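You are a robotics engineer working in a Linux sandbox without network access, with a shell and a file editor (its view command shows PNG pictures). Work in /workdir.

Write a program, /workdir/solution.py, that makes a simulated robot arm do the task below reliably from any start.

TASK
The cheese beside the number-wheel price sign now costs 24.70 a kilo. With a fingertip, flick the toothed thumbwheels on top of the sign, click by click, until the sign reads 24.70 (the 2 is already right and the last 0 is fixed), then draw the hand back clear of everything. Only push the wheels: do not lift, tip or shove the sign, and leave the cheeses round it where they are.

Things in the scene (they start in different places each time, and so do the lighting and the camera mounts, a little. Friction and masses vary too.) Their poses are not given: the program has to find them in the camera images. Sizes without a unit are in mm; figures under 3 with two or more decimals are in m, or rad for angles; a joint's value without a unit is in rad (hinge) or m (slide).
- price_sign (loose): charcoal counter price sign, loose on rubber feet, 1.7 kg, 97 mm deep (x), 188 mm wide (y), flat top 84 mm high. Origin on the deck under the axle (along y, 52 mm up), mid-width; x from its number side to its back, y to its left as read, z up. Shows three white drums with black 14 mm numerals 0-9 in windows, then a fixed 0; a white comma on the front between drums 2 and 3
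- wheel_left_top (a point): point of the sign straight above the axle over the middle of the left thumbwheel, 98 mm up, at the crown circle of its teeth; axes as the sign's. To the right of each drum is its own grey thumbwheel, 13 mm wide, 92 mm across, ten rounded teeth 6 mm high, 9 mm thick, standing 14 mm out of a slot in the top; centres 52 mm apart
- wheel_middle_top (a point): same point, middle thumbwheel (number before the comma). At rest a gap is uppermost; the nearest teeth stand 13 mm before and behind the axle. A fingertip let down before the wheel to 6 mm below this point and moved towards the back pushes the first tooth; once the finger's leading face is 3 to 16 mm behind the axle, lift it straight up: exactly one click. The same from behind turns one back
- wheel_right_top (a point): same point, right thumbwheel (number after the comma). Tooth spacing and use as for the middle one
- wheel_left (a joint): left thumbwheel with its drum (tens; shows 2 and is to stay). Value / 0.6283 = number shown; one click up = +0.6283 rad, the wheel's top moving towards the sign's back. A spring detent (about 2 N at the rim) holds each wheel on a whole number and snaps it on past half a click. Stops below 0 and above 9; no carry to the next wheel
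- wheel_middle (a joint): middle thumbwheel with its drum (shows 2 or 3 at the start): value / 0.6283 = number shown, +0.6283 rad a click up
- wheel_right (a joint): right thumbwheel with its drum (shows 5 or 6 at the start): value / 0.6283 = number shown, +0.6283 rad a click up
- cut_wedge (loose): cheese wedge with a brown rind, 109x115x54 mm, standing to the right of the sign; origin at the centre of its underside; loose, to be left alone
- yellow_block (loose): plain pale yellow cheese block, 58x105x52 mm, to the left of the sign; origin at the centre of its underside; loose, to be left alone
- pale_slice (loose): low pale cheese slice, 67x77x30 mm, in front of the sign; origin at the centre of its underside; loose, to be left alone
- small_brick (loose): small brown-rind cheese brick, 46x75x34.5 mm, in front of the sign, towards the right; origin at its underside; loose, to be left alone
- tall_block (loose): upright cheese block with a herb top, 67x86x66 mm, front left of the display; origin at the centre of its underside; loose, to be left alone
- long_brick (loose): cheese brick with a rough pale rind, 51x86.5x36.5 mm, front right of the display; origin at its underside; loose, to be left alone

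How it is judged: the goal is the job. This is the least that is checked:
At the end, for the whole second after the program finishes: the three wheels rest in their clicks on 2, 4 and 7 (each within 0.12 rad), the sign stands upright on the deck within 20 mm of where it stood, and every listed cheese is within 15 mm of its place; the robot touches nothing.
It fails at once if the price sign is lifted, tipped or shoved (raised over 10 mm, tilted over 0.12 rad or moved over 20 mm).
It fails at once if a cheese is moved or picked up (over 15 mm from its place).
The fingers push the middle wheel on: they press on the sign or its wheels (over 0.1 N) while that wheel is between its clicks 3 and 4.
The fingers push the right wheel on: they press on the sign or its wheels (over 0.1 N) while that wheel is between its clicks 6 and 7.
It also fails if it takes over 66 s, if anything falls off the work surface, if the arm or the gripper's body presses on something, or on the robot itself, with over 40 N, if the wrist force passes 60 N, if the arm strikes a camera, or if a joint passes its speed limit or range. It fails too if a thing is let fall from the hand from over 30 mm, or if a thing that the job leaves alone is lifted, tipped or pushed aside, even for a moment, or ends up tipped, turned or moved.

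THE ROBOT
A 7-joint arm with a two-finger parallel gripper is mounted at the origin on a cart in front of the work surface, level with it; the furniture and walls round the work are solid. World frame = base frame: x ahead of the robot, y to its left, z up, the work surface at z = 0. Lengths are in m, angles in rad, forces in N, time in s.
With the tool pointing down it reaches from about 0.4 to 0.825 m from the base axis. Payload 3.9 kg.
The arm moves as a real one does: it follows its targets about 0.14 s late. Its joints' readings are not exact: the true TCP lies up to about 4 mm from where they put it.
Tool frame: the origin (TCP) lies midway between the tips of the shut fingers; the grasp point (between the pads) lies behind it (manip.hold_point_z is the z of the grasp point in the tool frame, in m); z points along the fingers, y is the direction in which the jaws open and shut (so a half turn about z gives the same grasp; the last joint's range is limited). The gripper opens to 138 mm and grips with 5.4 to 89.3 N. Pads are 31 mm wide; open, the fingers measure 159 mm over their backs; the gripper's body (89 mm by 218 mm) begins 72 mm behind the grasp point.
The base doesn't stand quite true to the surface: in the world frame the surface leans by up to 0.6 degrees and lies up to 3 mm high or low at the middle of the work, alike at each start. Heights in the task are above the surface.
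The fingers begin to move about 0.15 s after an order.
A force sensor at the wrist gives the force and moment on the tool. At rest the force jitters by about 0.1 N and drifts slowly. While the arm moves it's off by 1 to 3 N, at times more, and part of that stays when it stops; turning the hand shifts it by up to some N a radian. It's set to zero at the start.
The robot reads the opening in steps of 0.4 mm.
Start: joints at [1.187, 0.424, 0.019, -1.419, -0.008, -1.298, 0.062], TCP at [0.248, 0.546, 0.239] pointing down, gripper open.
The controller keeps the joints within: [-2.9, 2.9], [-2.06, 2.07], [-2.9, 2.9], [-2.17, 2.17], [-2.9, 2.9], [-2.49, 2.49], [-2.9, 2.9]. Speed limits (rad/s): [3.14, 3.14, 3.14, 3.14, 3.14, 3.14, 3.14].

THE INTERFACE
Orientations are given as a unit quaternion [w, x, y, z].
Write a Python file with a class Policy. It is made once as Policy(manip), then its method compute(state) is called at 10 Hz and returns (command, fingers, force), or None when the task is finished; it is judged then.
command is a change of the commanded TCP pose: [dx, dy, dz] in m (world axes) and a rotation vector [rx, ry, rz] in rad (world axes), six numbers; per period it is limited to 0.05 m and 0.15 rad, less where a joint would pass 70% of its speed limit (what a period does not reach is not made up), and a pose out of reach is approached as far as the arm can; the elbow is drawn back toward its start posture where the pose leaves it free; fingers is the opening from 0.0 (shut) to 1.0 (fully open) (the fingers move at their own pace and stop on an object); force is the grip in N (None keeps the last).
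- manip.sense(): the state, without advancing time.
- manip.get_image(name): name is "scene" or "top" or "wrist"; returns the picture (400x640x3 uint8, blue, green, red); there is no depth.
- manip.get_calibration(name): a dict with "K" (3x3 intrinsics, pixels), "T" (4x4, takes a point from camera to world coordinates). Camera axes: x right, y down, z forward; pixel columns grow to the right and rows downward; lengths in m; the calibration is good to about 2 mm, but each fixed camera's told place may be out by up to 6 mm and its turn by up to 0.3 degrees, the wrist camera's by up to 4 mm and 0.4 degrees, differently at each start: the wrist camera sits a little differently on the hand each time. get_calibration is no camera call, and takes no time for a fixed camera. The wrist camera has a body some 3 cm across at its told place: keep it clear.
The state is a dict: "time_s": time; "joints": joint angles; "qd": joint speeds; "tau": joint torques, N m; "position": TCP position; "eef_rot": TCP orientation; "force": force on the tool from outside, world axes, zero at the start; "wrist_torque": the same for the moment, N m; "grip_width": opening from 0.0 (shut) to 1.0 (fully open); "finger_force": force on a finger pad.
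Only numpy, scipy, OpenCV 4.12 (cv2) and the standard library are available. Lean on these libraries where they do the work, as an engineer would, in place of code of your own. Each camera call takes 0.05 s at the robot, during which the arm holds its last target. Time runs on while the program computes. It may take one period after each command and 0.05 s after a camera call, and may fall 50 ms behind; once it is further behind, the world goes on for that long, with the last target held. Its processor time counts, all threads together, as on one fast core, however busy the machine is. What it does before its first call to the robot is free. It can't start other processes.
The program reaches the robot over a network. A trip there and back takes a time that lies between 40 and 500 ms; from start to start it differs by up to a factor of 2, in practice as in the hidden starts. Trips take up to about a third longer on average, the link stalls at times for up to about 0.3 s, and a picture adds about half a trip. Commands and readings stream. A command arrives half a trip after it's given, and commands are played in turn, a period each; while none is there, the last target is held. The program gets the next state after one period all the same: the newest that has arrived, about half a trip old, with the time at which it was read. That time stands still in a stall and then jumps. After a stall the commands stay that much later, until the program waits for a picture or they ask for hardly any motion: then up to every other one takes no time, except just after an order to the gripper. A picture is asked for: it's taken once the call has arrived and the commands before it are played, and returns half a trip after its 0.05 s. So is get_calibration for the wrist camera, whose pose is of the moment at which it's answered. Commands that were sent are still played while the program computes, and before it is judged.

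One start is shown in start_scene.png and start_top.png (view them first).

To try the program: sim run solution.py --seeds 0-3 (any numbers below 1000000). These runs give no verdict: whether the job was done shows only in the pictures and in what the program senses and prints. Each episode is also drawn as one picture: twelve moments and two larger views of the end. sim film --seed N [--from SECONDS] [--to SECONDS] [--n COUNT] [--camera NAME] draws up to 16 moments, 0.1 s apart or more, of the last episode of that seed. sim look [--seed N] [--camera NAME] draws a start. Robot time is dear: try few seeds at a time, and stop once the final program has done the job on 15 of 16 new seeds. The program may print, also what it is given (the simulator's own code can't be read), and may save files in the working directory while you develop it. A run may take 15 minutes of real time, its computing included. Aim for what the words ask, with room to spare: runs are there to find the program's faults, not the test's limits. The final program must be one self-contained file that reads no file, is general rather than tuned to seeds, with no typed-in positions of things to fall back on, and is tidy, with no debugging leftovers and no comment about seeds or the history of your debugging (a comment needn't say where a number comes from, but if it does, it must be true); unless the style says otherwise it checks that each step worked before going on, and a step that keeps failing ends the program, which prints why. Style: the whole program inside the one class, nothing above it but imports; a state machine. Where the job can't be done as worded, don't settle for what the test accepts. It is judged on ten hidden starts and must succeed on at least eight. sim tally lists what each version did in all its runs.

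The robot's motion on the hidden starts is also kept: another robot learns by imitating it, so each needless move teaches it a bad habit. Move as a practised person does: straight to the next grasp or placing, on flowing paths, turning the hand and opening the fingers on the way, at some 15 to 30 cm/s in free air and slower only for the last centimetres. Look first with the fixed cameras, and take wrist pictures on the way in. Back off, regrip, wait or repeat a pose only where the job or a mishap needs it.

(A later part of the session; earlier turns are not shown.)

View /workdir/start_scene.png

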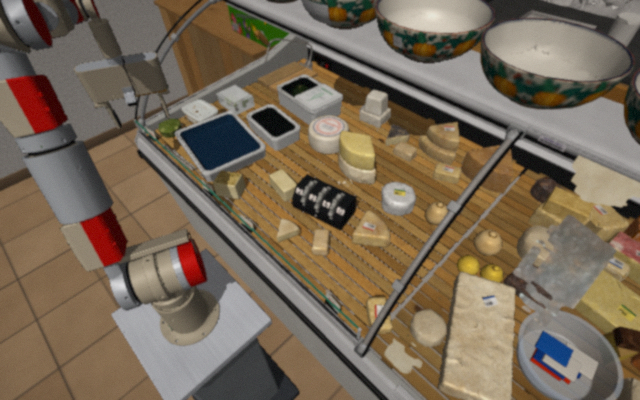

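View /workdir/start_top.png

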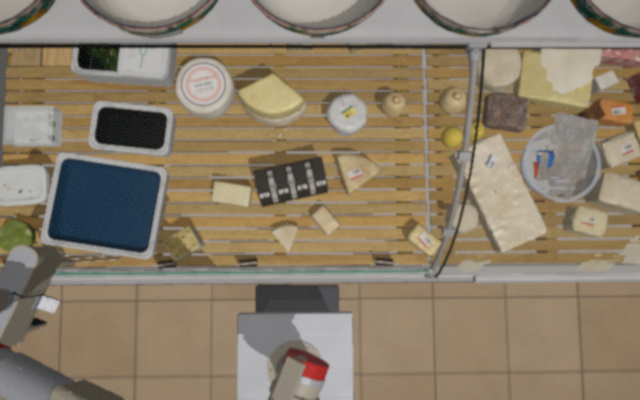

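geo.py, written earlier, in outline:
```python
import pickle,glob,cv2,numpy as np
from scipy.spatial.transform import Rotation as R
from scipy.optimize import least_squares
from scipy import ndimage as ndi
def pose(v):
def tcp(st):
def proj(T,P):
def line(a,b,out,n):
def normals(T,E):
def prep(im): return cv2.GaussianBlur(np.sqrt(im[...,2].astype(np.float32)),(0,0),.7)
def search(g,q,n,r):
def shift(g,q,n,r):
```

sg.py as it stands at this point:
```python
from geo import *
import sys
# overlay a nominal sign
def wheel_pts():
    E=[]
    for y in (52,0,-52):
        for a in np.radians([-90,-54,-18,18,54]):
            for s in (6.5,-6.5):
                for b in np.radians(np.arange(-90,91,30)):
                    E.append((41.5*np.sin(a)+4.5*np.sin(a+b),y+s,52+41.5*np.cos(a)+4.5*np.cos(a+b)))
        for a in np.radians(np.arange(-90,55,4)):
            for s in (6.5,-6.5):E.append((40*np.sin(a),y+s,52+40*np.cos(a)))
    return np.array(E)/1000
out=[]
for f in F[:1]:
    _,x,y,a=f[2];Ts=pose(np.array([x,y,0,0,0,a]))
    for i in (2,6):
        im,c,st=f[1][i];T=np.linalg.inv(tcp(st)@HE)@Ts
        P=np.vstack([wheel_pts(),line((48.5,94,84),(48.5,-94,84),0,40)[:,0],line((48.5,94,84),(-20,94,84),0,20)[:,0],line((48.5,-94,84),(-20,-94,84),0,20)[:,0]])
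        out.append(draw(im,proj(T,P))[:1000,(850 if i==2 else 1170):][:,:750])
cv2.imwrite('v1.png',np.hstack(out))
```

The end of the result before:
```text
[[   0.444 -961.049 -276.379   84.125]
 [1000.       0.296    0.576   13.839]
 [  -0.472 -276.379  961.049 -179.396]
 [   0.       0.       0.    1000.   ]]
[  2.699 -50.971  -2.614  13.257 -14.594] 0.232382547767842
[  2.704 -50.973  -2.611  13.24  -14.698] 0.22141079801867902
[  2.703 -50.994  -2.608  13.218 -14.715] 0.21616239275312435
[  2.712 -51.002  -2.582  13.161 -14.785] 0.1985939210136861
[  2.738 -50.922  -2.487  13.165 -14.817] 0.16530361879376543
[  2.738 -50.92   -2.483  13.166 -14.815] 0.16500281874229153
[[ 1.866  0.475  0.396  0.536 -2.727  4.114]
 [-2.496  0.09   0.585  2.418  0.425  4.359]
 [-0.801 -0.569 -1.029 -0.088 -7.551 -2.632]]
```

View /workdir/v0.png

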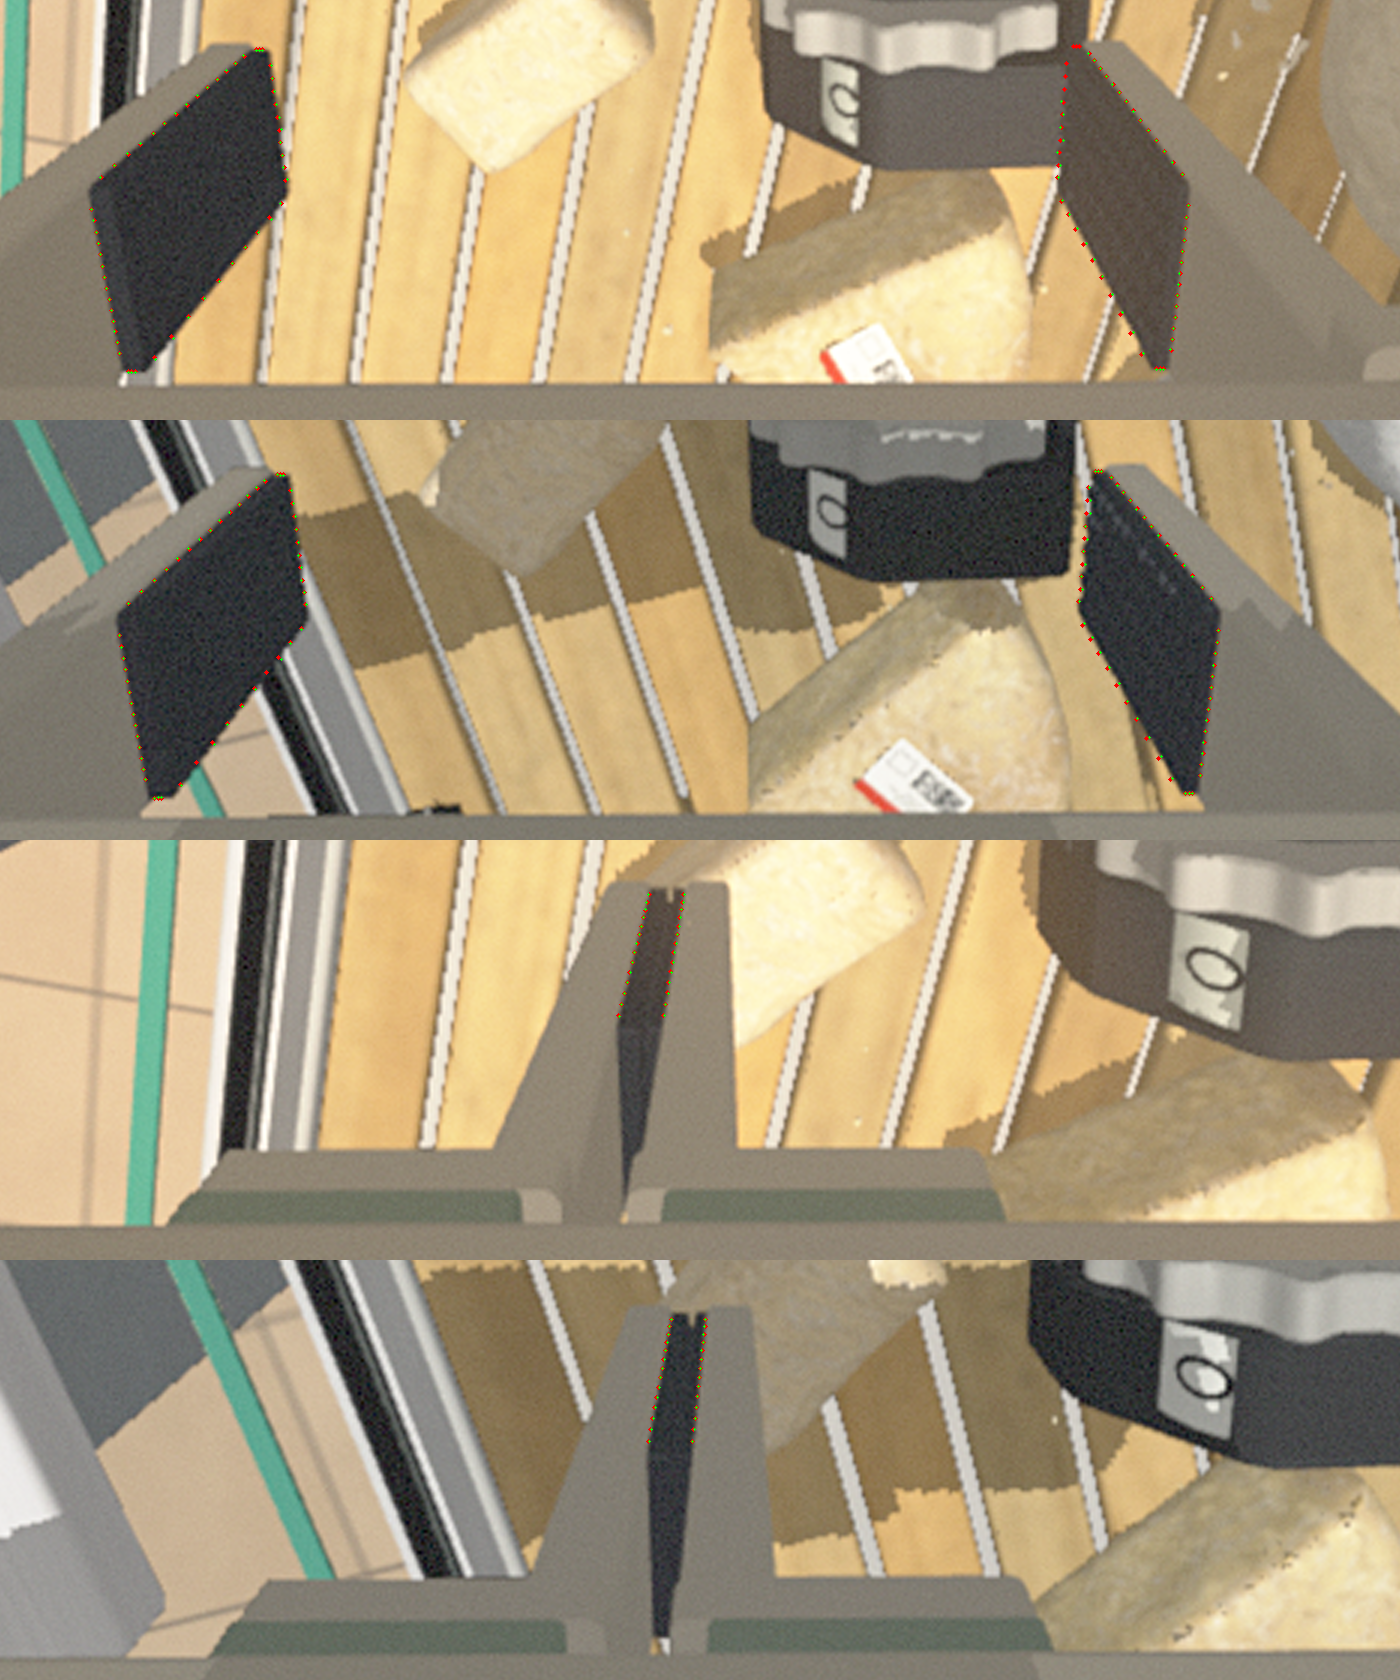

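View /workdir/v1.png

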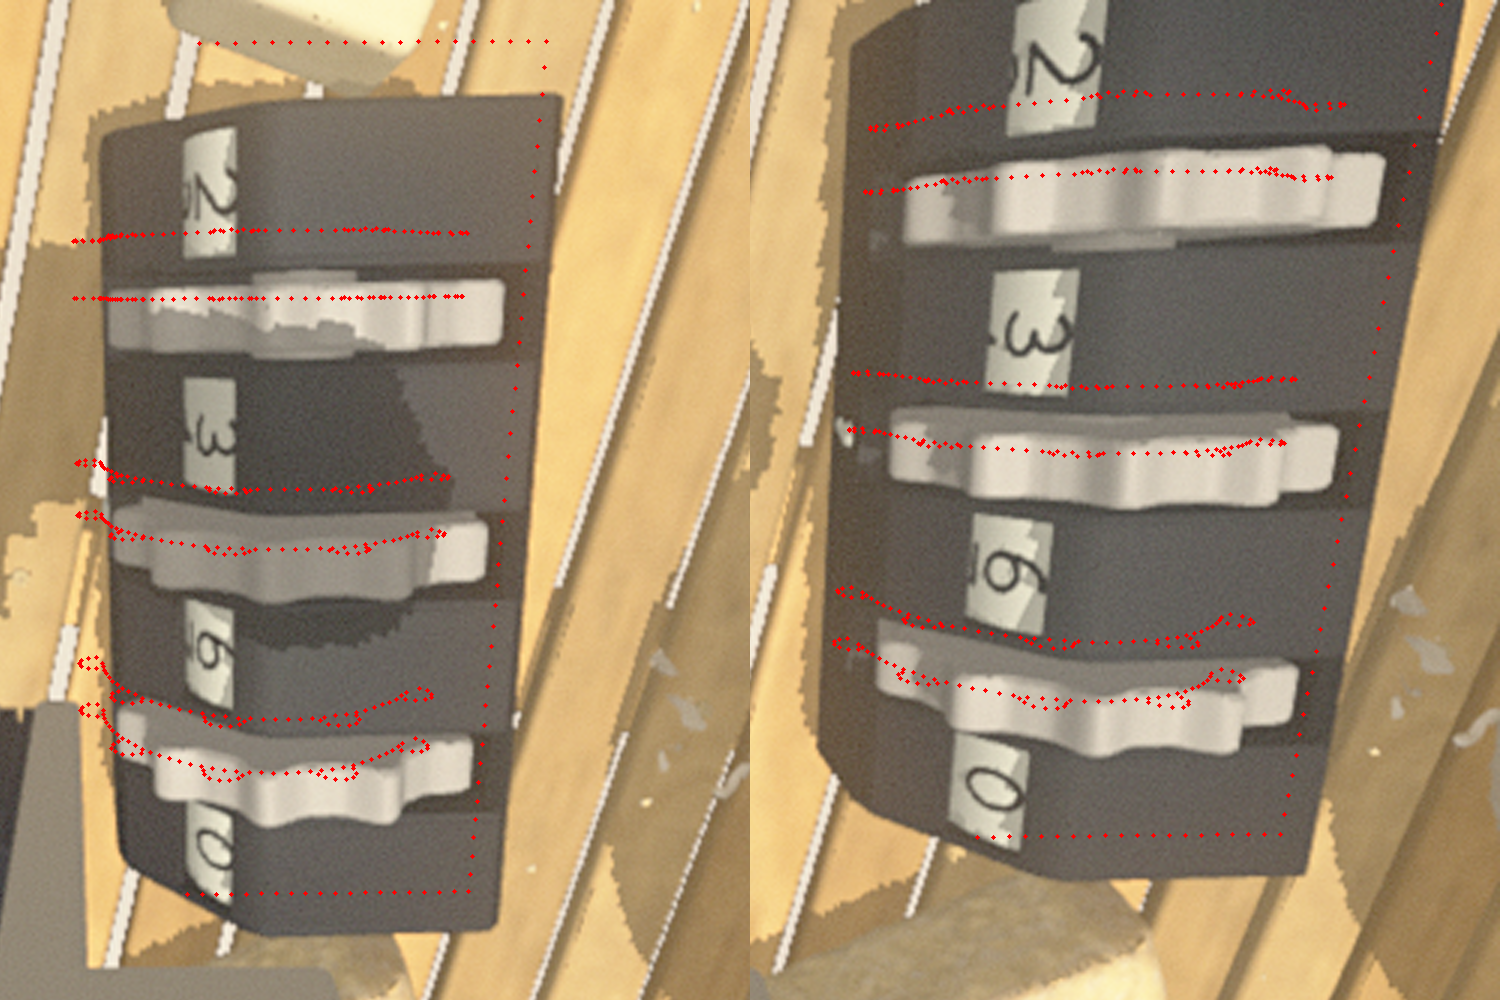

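```bash
cd /workdir; cat > sg.py <<'E'
from geo import *
import geo
np.set_printoptions(precision=3)
k1=0
def projd(T,P,k1):
    q=P@T[:3,:3].T+T[:3,3];q=q[:,:2]/q[:,2:];q=q*(1+k1*(q**2).sum(1))[:,None];return q*K[0,0]+K[:2,2]
def model(g,cam):
    xb,hy,xs,zf,hw,xw,zw,rt,y0=g;E=[line((xb,88,84),(xb,-88,84),(1,0,0),40)];cx,cy,cz=cam*1000
    for s in (1,-1):
        E+=[line((-12,s*hy,84),(38,s*hy,84),(0,s,0),20),line((xs-3,s*hy,84+(zf-84)*3/(xs+45)),(-45,s*hy,zf),(0,s,0),10)]
    for y in (78,26,-26): E+=[line((xw,y+9,zw),(xw,y-7,zw),(-1,0,-1),8)]
    for y in (52+y0,y0,-52+y0):
        for a in np.radians([-54,-18,18,54]):
            c=np.array([41.5*np.sin(a),0,52+41.5*np.cos(a)])
            for s in (1,-1):
                if s*(cy-round(y/52)*52)<10:
                    for b in np.radians([-40,-13,13,40])+(a-.3)*.5:
                        n=np.array([np.sin(b),0,np.cos(b)]);p=c+rt*n+[0,y+s*hw,0]
                        E.append(np.array([[p,p+[n[2],0,-n[0]],p-[0,s,0]]])/1000)
        b=np.arctan2(cx-c[0],cz-c[2])+np.pi/2;p=c+rt*np.array([np.sin(b),0,np.cos(b)])
        E.append(line(p+[0,y+4,0],p+[0,y-4,0],(-1,0,0),6))
    return np.vstack(E)
g=np.array([46,93.5,-22,62,6.3,-28,78,4.5,0]);D=[];V=[]
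for k,f in enumerate(F):
    _,x,y,a=f[2];Ts=pose(np.array([x,y,0,0,0,a]))
    for i in (1,2,3,6):
        im,c,st=f[1][i];C=tcp(st)@HE;T=np.linalg.inv(C)@Ts;gi=prep(im)
        cam=np.linalg.inv(T)[:3,3];q,n=normals(T,model(g,cam));ok=(q[:,1]>0)&(q[:,1]<320)
        d=shift(gi,q[ok],n[ok],35);T[:2,3]+=d*(T[2,3]-.084)/K[0,0];print(d)
        D.append((im,gi,T,C,np.linalg.inv(T)[:3,3]))
V=np.zeros((len(D),6));N=len(g)
for it,r in enumerate((7,6,5,3,2,2)):
    ob=[]
    for d,v in zip(D,V):
        q,n=normals(d[2]@pose(v),model(g,d[4]));p,ok=search(d[1],q,n,r);ob.append((p,n,ok&(q[:,1]>3)&(q[:,1]<320)))
    def res(x):
        W=x[N+1:].reshape(-1,6)
        return np.concatenate([((projd(d[2]@pose(v),model(x[:N],d[4])[:,0],x[N])-p)*n).sum(1)[ok] for d,v,(p,n,ok) in zip(D,W,ob)]+[(W[:,3:5]/.01).ravel()])
    s=least_squares(res,np.r_[g,k1,V.ravel()],loss='cauchy',f_scale=max(.3,r/5),x_scale='jac',max_nfev=15);g=s.x[:N];k1=s.x[N];V=s.x[N+1:].reshape(-1,6)
    print(g,k1,np.median(abs(s.fun)))
for d,v in zip(D,V):
    W=d[3]@d[2]@pose(v);print((W@[0,-.026,.092,1])[:3]*1000,R.from_matrix(W[:3,:3]).as_euler('xyz',degrees=True))
o=[draw(d[0],projd(d[2]@pose(v),model(g,d[4])[:,0],k1),o[0],o[2]) for d,v,o in zip(D,V,ob)]
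cv2.imwrite('v1.png',np.hstack([o[5][:1000,850:1450],o[1][:1000,850:1450],o[7][:1000,1200:]]))
E
python3 sg.py
```

View /workdir/v1.png

```text
[11 13]
[12 16]
[13 17]
[12 16]
[11  5]
[11  5]
[12  5]
[12  6]
[ 44.639  94.453 -12.665  47.678   6.745 -26.72   73.612   4.358   0.442] -0.010558103623011175 0.24194681064101908
[ 45.029  94.411 -13.751  46.698   6.665 -25.15   70.819   4.718   0.391] -0.013053373345153756 0.21816861171138488
[ 44.904  94.304 -13.904  46.504   6.636 -24.852  71.034   4.559   0.319] -0.012218701729241568 0.2113270962762404
[ 44.745  94.133 -13.939  46.594   6.591 -24.212  71.049   4.356   0.224] -0.006950249322459996 0.1918628416719016
[ 44.67   94.058 -13.963  46.658   6.595 -24.089  71.075   4.27    0.167] -0.004880055581219308 0.1709106094034749
[ 44.631  94.02  -13.992  46.614   6.6   -24.114  71.476   4.21    0.149] -0.0038613968006373173 0.1648802088215814
[517.958  54.409  94.247] [-0.185  0.406 12.851]
[517.155  54.547  94.162] [-0.213  0.117 12.986]
[517.626  54.815  93.842] [-0.086  0.112 12.834]
[516.258  54.86   94.095] [-0.262 -0.09  12.848]
[517.632 -76.655  96.428] [ -0.28    0.085 -13.817]
[516.617 -76.071  94.476] [ -0.293   0.192 -13.776]
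[517.188 -76.243  94.533] [ -0.281   0.095 -13.797]
[515.816 -75.76   94.808] [ -0.285   0.03  -13.856]
```

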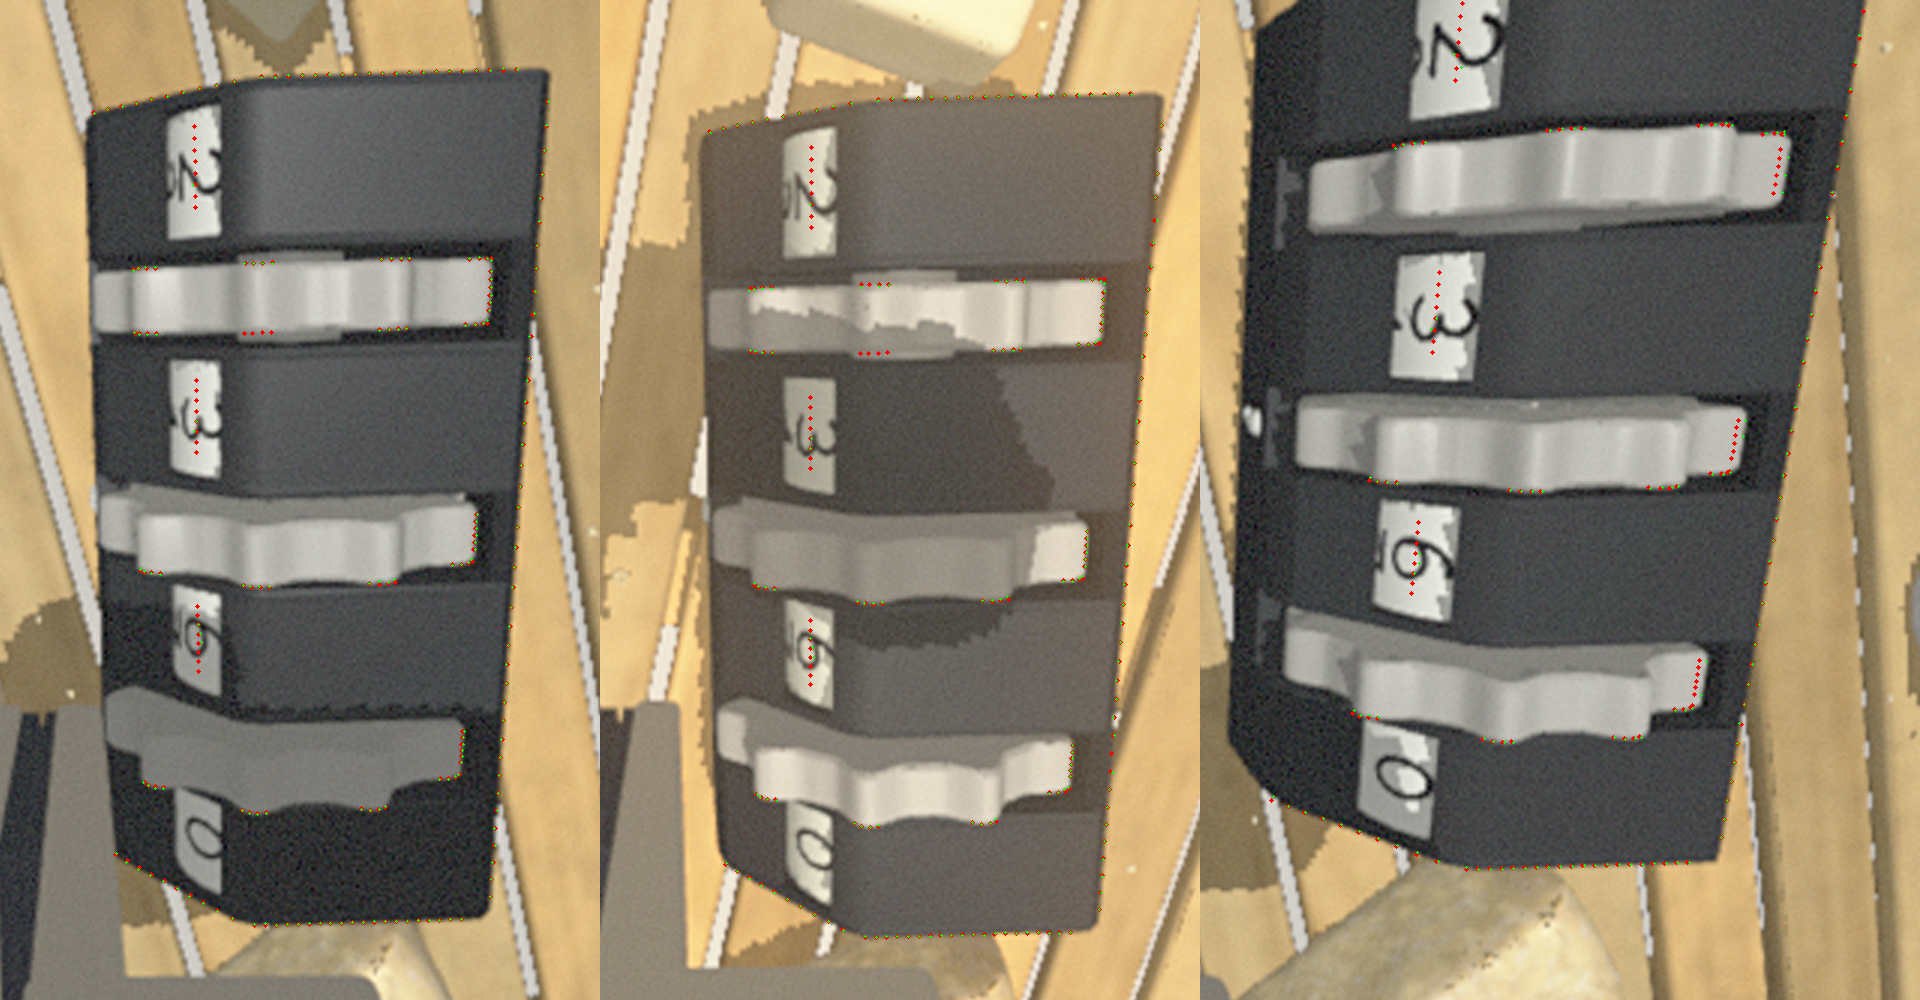

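```bash
cd /workdir; sed -i 's/g=np.array(\[46,93.5,-22,62,6.3,-28,78,4.5,0\])/g=np.array([44.6,94,-14,46.6,6.5,-20,77,4.5,0])/; s/(projd(d\[2\]@pose(v),model(x\[:N\],d\[4\])\[:,0\],x\[N\])/(projd(d[2]@pose(v),model(x[:N],d[4])[:,0],0)/; s/range_x//; s/(7,6,5,3,2,2)/(4,3,2,2)/' sg.py; cat >> sg.py <<'E'
rows=[]
for d,v in zip(D,V):
    T=d[2]@pose(v);row=[]
    for rd in (26,28):
      for yc in (78,26,-26):
        y,s=np.meshgrid(yc-np.arange(-15,15,.25),np.arange(-15,15,.25));a=np.radians(50)+s/rd
        q=proj(T,np.dstack([-rd*np.sin(a),y,52+rd*np.cos(a)])/1000).astype(np.float32)
        row.append(cv2.remap(d[0],q,None,cv2.INTER_CUBIC))
    x,z=np.meshgrid(np.arange(-50,50,.2),np.arange(102,78,-.2))
    im=cv2.remap(d[0],proj(T,np.dstack([x,0*x-58.3,z])/1000).astype(np.float32),None,cv2.INTER_CUBIC)
    for a in (-18,18): cv2.circle(im,(int(250+5*41.5*np.sin(np.radians(a))),int(250-5*41.5*np.cos(np.radians(a)))),22,(0,0,255),1)
    cv2.circle(im,(250,250),200,(0,255,0),1)
    rows.append(np.hstack(row+[im]))
cv2.imwrite('v0.png',cv2.resize(np.vstack(rows),None,fx=1.5,fy=1.5))
E
python3 sg.py
```

View /workdir/v0.png

```text
[12 13]
[14 16]
[15 17]
[14 15]
[12  5]
[12  5]
[13  5]
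[14  5]
[ 44.654  94.094 -14.169  47.136   6.651 -20.041  81.005   4.319   0.273] 142.13169319810356 0.19005240289206468
[ 44.729  94.083 -13.989  46.628   6.632 -20.018  81.823   4.368   0.23 ] 1077952.5780360396 0.17370619814293575
[ 44.609  93.985 -14.053  46.678   6.61  -20.134  82.382   4.196   0.148] 8623638.358720154 0.1609870032401811
[ 44.603  93.98  -14.052  46.677   6.612 -20.132  82.365   4.19    0.15 ] 465676488.3073852 0.15802498882233382
[517.861  54.346  94.202] [-0.174  0.156 12.882]
[517.151  54.518  94.065] [-0.233  0.098 12.987]
[517.84   54.878  93.846] [-0.126  0.67  12.826]
[516.134  54.748  93.767] [-0.302 -0.116 12.899]
[517.605 -76.685  96.374] [ -0.289   0.026 -13.794]
[516.671 -76.118  94.387] [ -0.319   0.31  -13.766]
[517.535 -76.288  94.649] [ -0.409   1.075 -13.841]
[515.784 -75.849  94.362] [ -0.392   0.056 -13.876]
Traceback (most recent call last):
  File "/workdir/sg.py", line 43, in <module>
    o=[draw(d[0],projd(d[2]@pose(v),model(g,d[4])[:,0],k1),o[0],o[2]) for d,v,o in zip(D,V,ob)]
       ~~~~^^^^^^^^^^^^^^^^^^^^^^^^^^^^^^^^^^^^^^^^^^^^^^^^^^^^^^^^^^
  File "/workdir/geo.py", line 38, in draw
    for a in q: cv2.circle(o,tuple(((a+.5)*k-.5).round().astype(int)),2,(0,0,255),-1)
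                ~~~~~~~~~~^^^^^^^^^^^^^^^^^^^^^^^^^^^^^^^^^^^^^^^^^^^^^^^^^^^^^^^^^^^
cv2.error: OpenCV(4.12.0) :-1: error: (-5:Bad argument) in function 'circle'
> Overload resolution failed:
>  - Can't parse 'center'. Sequence item with index 0 has a wrong type
>  - Can't parse 'center'. Sequence item with index 0 has a wrong type
```

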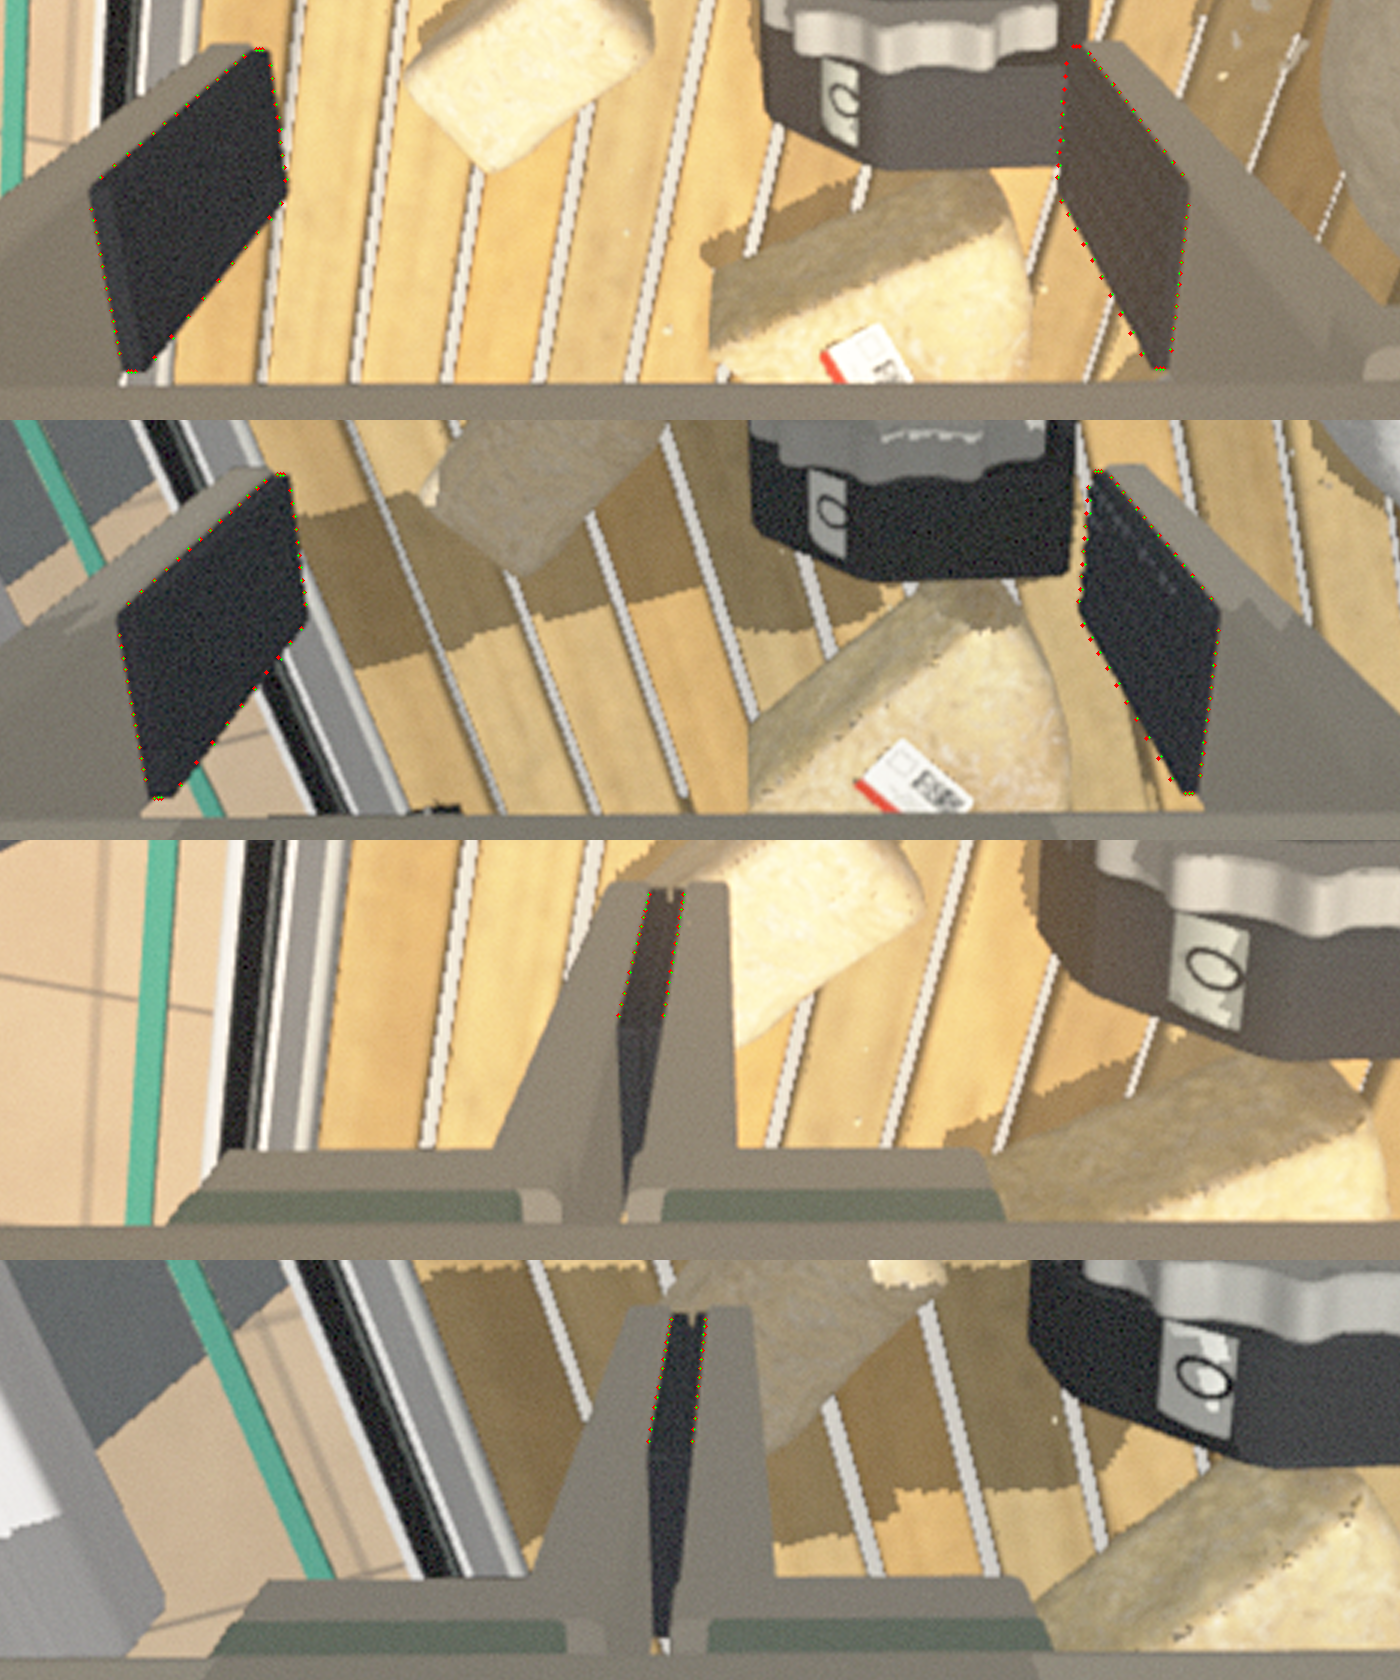

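```bash
cd /workdir; sed -i 's/;k1=s.x\[N\]//' sg.py; python3 sg.py | tail -9
```

View /workdir/v0.png

View /workdir/v1.png

```text
[ 44.603  93.98  -14.052  46.677   6.612 -20.132  82.365   4.19    0.15 ] 0 0.1580247680519392
[517.861  54.346  94.202] [-0.174  0.156 12.882]
[517.151  54.518  94.065] [-0.233  0.098 12.987]
[517.84   54.878  93.846] [-0.126  0.67  12.826]
[516.134  54.748  93.767] [-0.302 -0.116 12.899]
[517.605 -76.685  96.374] [ -0.289   0.026 -13.794]
[516.671 -76.118  94.387] [ -0.319   0.31  -13.766]
[517.535 -76.288  94.649] [ -0.409   1.075 -13.841]
[515.784 -75.849  94.362] [ -0.392   0.056 -13.876]
```

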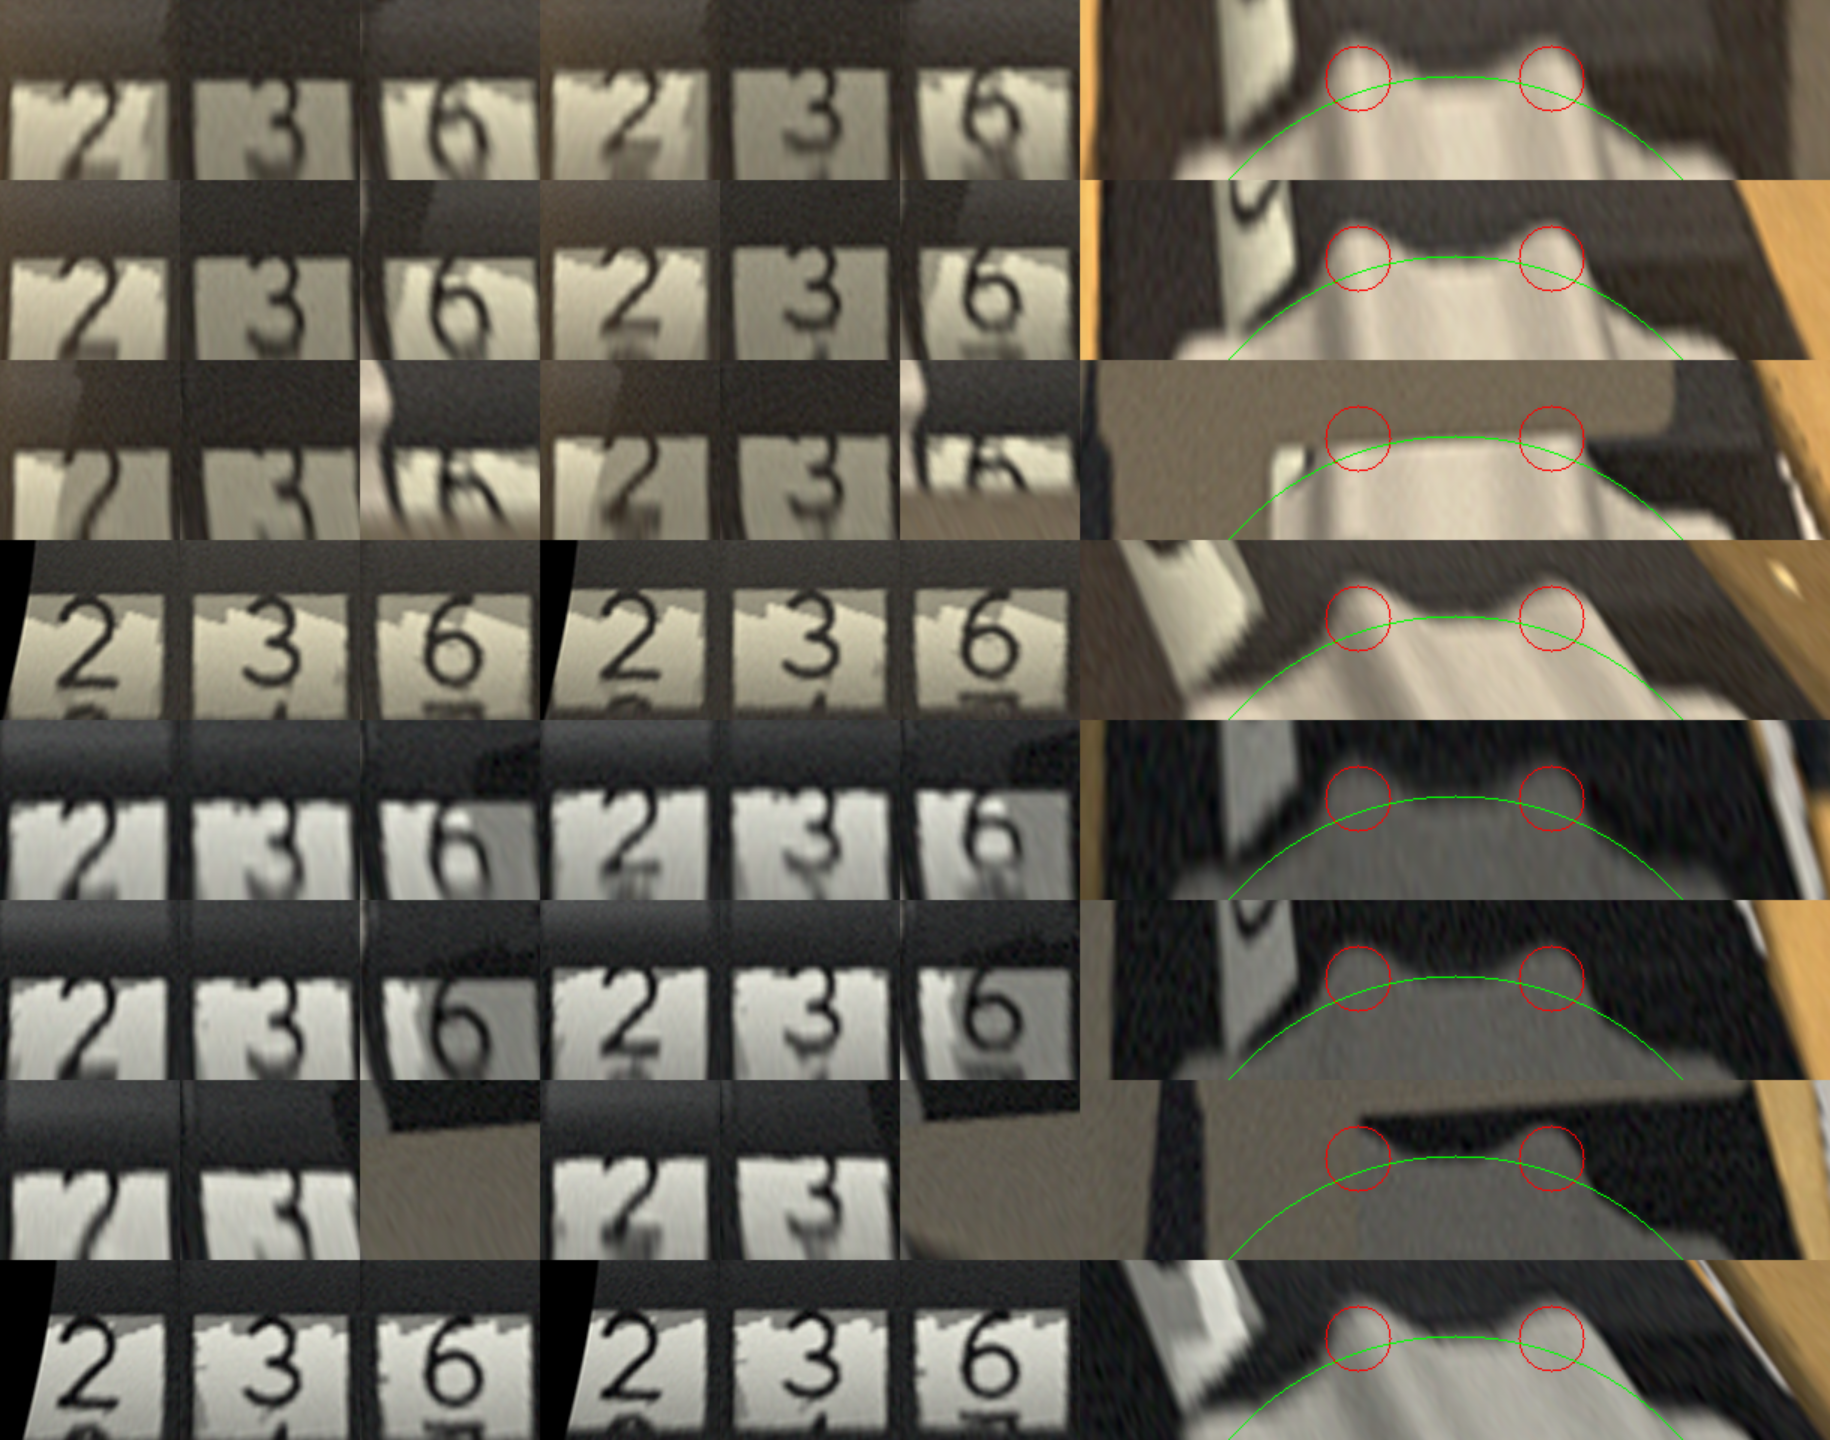

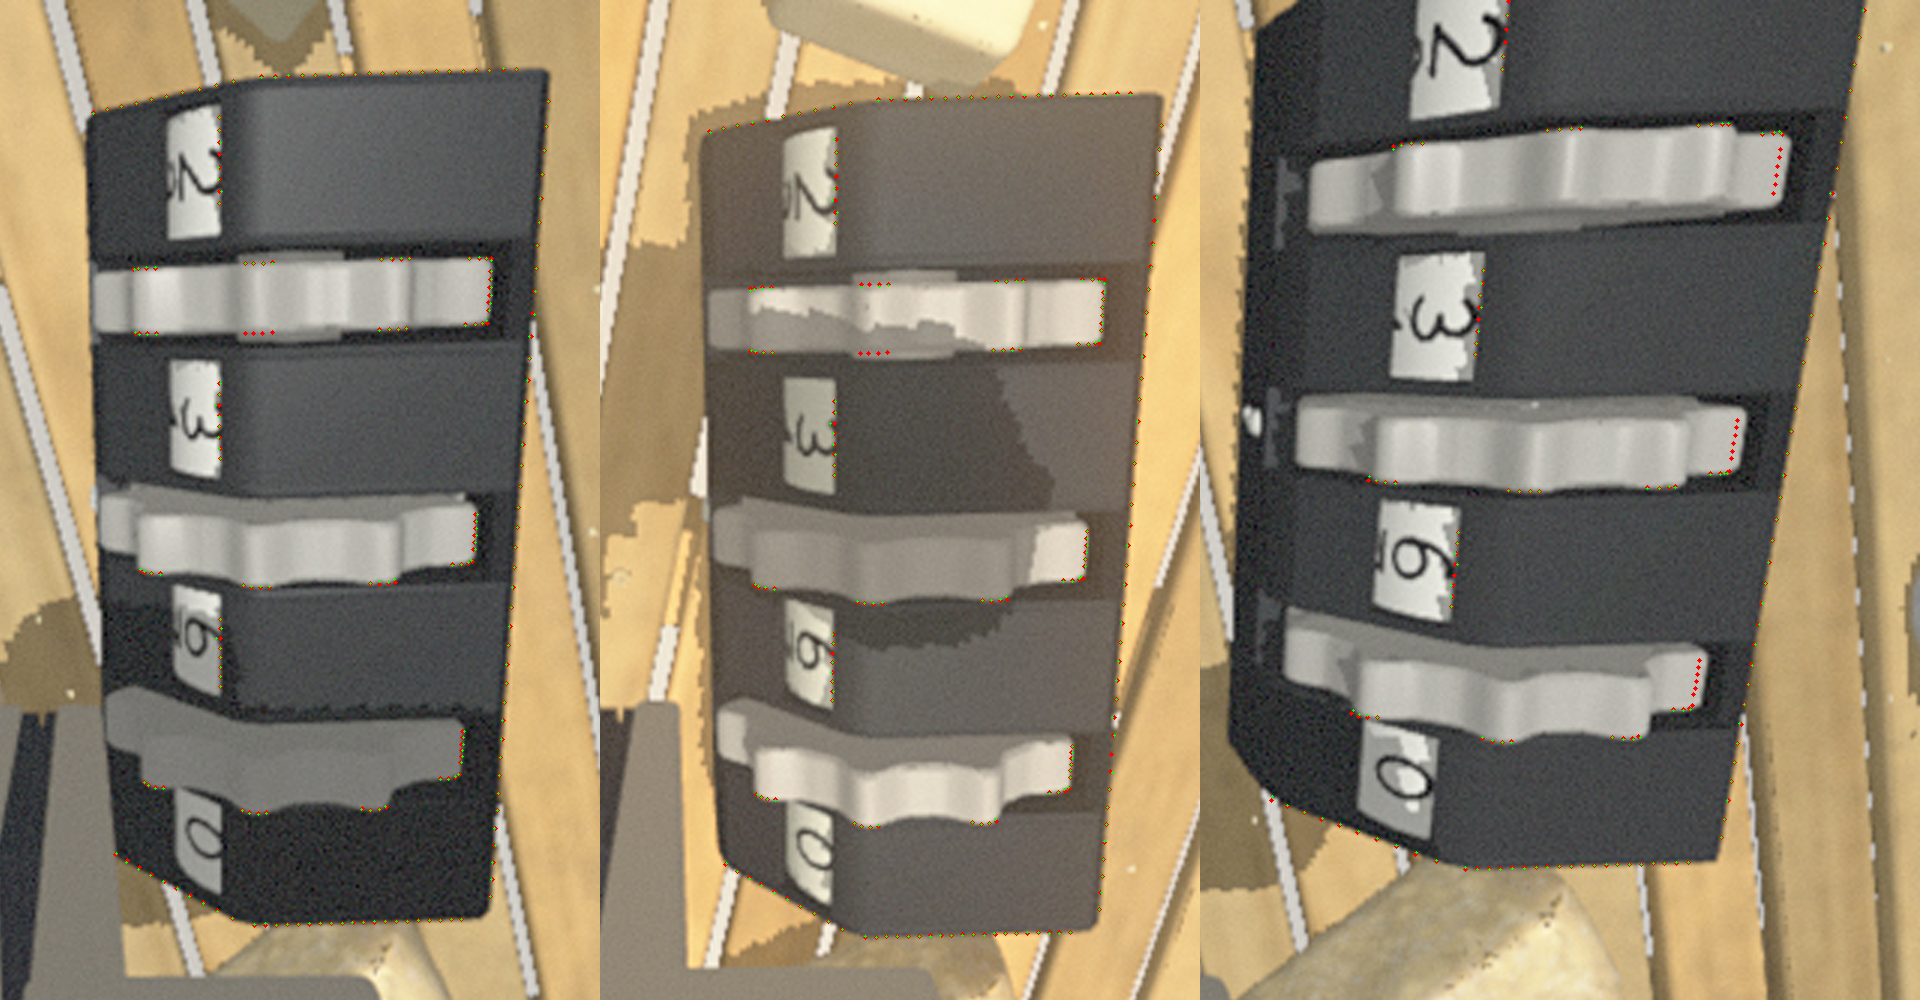

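```bash
cd /workdir; cat > fing2.py <<'E'
from geo import *
np.set_printoptions(precision=3)
ims=[s['wrist'][0] for s in S]+[f[1][1][0] for f in F]
def model(g,h=69):
    t,z0,z1,xn,xf,dn,df,tp,tq=g;E=[]
    for s in (1,-1):
        a,b=xn+s*dn,xf+s*df
        E+=[line((a+tp,s*(h+t),z0+3),(a,s*(h+t),z1-3),(0,s,0),14),line((a-3,s*(h+t),z0),(b+3,s*(h+t),z0),(0,s,0),14)]
        if h>1:E+=[line((a-3,s*h,z1),(b+3,s*h,z1),(0,-s,0),10),line((b-tq,s*h,z0+3),(b,s*h,z1-3),(0,-s,0),10),
            line((a,s*(h+1),z1),(a,s*(h+2),z1),(0,0,1),3),line((b-tq,s*(h+1),z0),(b-tq,s*(h+2),z0),(-1,0,0),3)]
    return np.vstack(E)
g=np.array([2.7,-51,-2.5,13.2,-14.8,0,0,0,0]);V=np.zeros((3,6));V[:,0]=[.002,-.002,0];N=9
D=[(im,k,69) for im,k in zip(ims,(0,1,2,0,1))]+[(f[1][6][0],k,0.2) for k,f in enumerate(F)]
G=[prep(d[0]) for d in D]
Ti=lambda v:np.linalg.inv(HE@pose(v))
for it,r in enumerate((6,3,2,2)):
    ob=[]
    for gi,d in zip(G,D):
        q,n=normals(Ti(V[d[1]]),model(g,d[2]));p,ok=search(gi,q,n,r);ob.append((p,n,ok))
    def res(x):
        W=x[N:].reshape(-1,6)
        return np.concatenate([((proj(Ti(W[d[1]]),model(x[:N],d[2])[:,0])-p)*n).sum(1)[ok] for d,(p,n,ok) in zip(D,ob)]+[(W/.003).ravel()*.3])
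    s=least_squares(res,np.r_[g,V.ravel()],loss='cauchy',f_scale=max(.3,r/5),x_scale='jac');g=s.x[:N];V=s.x[N:].reshape(-1,6)
    print(g,np.median(abs(s.fun)))
print(V*1000)
p,n,ok=ob[2];print((((proj(Ti(V[2]),model(g)[:,0])-p)*n).sum(1)*ok).round(1).reshape(2,-1))
E
python3 fing2.py
cat >> sg.py <<'E'
def unw(d,v,yc,rd):
    y,s=np.meshgrid(yc-np.arange(-8,8,.25),np.arange(-6,7,.25));a=np.radians(54)+s/rd
    q=proj(d[2]@pose(v),np.dstack([-rd*np.sin(a),y,52+rd*np.cos(a)])/1000).astype(np.float32)
    return cv2.remap(d[0][...,1],q,None,cv2.INTER_CUBIC).astype(float).ravel()
for rd in np.arange(27,35,.5): print(rd,np.mean([np.corrcoef(unw(D[i],V[i],yc,rd),unw(D[j],V[j],yc,rd))[0,1] for i,j in((1,3),(5,7),(0,3),(4,7)) for yc in (78,26,-26)]))
E
python3 sg.py | tail -16
```

```text
[  2.616 -51.177  -2.791  12.925 -14.95   -0.132   0.41    0.092  -0.154] 0.18483475285347015
[  2.647 -51.217  -2.805  13.024 -14.706  -0.238   0.12    0.132   0.099] 0.17486764594363624
[  2.651 -51.178  -2.715  13.105 -14.609  -0.24    0.117   0.102   0.189] 0.1600068769377771
[  2.648 -51.185  -2.737  13.112 -14.609  -0.244   0.109   0.102   0.182] 0.16315118976946597
[[ 2.257  0.586  0.398  0.488 -4.813  5.855]
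 [-2.346 -0.214  0.633 -0.072 -0.257  6.577]
 [-0.533 -0.364 -1.087  0.451 -8.951 -1.103]]
[[-0.3 -0.1 -0.1 -0.  -0.2  0.   0.  -0.1  0.1  0.  -0.   0.1 -0.1  0.1  0.  -0.1 -0.1  0.2 -0.   0.2  0.   0.1 -0.1  0.3  0.3  0.3  0.3  0.3 -0.  -1.3 -0.1 -0.   1.3
  -0.5  0.9 -0.6  0.7  1.   0.7  0.7  0.3  0.3  0.2  0.3  0.  -0.  -0.1 -0.2  1.   0.8  0.8 -0.3 -0.3 -0.3]
 [ 0.2  0.1  0.2  0.  -0.1 -0.2 -0.2 -0.3 -0.3 -0.1 -0.4 -0.6 -0.5 -0.6 -0.1 -0.4 -0.  -0.  -0.1 -0.   0.1  0.2 -0.1 -0.  -0.2  0.   0.1 -0.2 -0.3 -0.1 -0.2  0.2 -0.1
   0.  -0.1 -0.1  0.  -0.  -0.7 -0.4 -0.7 -0.1 -0.3 -0.5 -0.1 -0.1  0.   0.   0.2  0.2  0.2  0.4  0.4  0.1]]
27.0 0.22561380439942857
27.5 0.2975964088257807
28.0 0.40245638429554803
28.5 0.5231769960337554
29.0 0.6469387203259681
29.5 0.7575297135901385
30.0 0.837845129383279
30.5 0.8719037910164823
31.0 0.8560111241717093
31.5 0.7986180522016367
32.0 0.7175223004111514
32.5 0.6343566441876887
33.0 0.5694964379109828
33.5 0.5283272654760779
34.0 0.5032501597551466
34.5 0.48626184898756514
```

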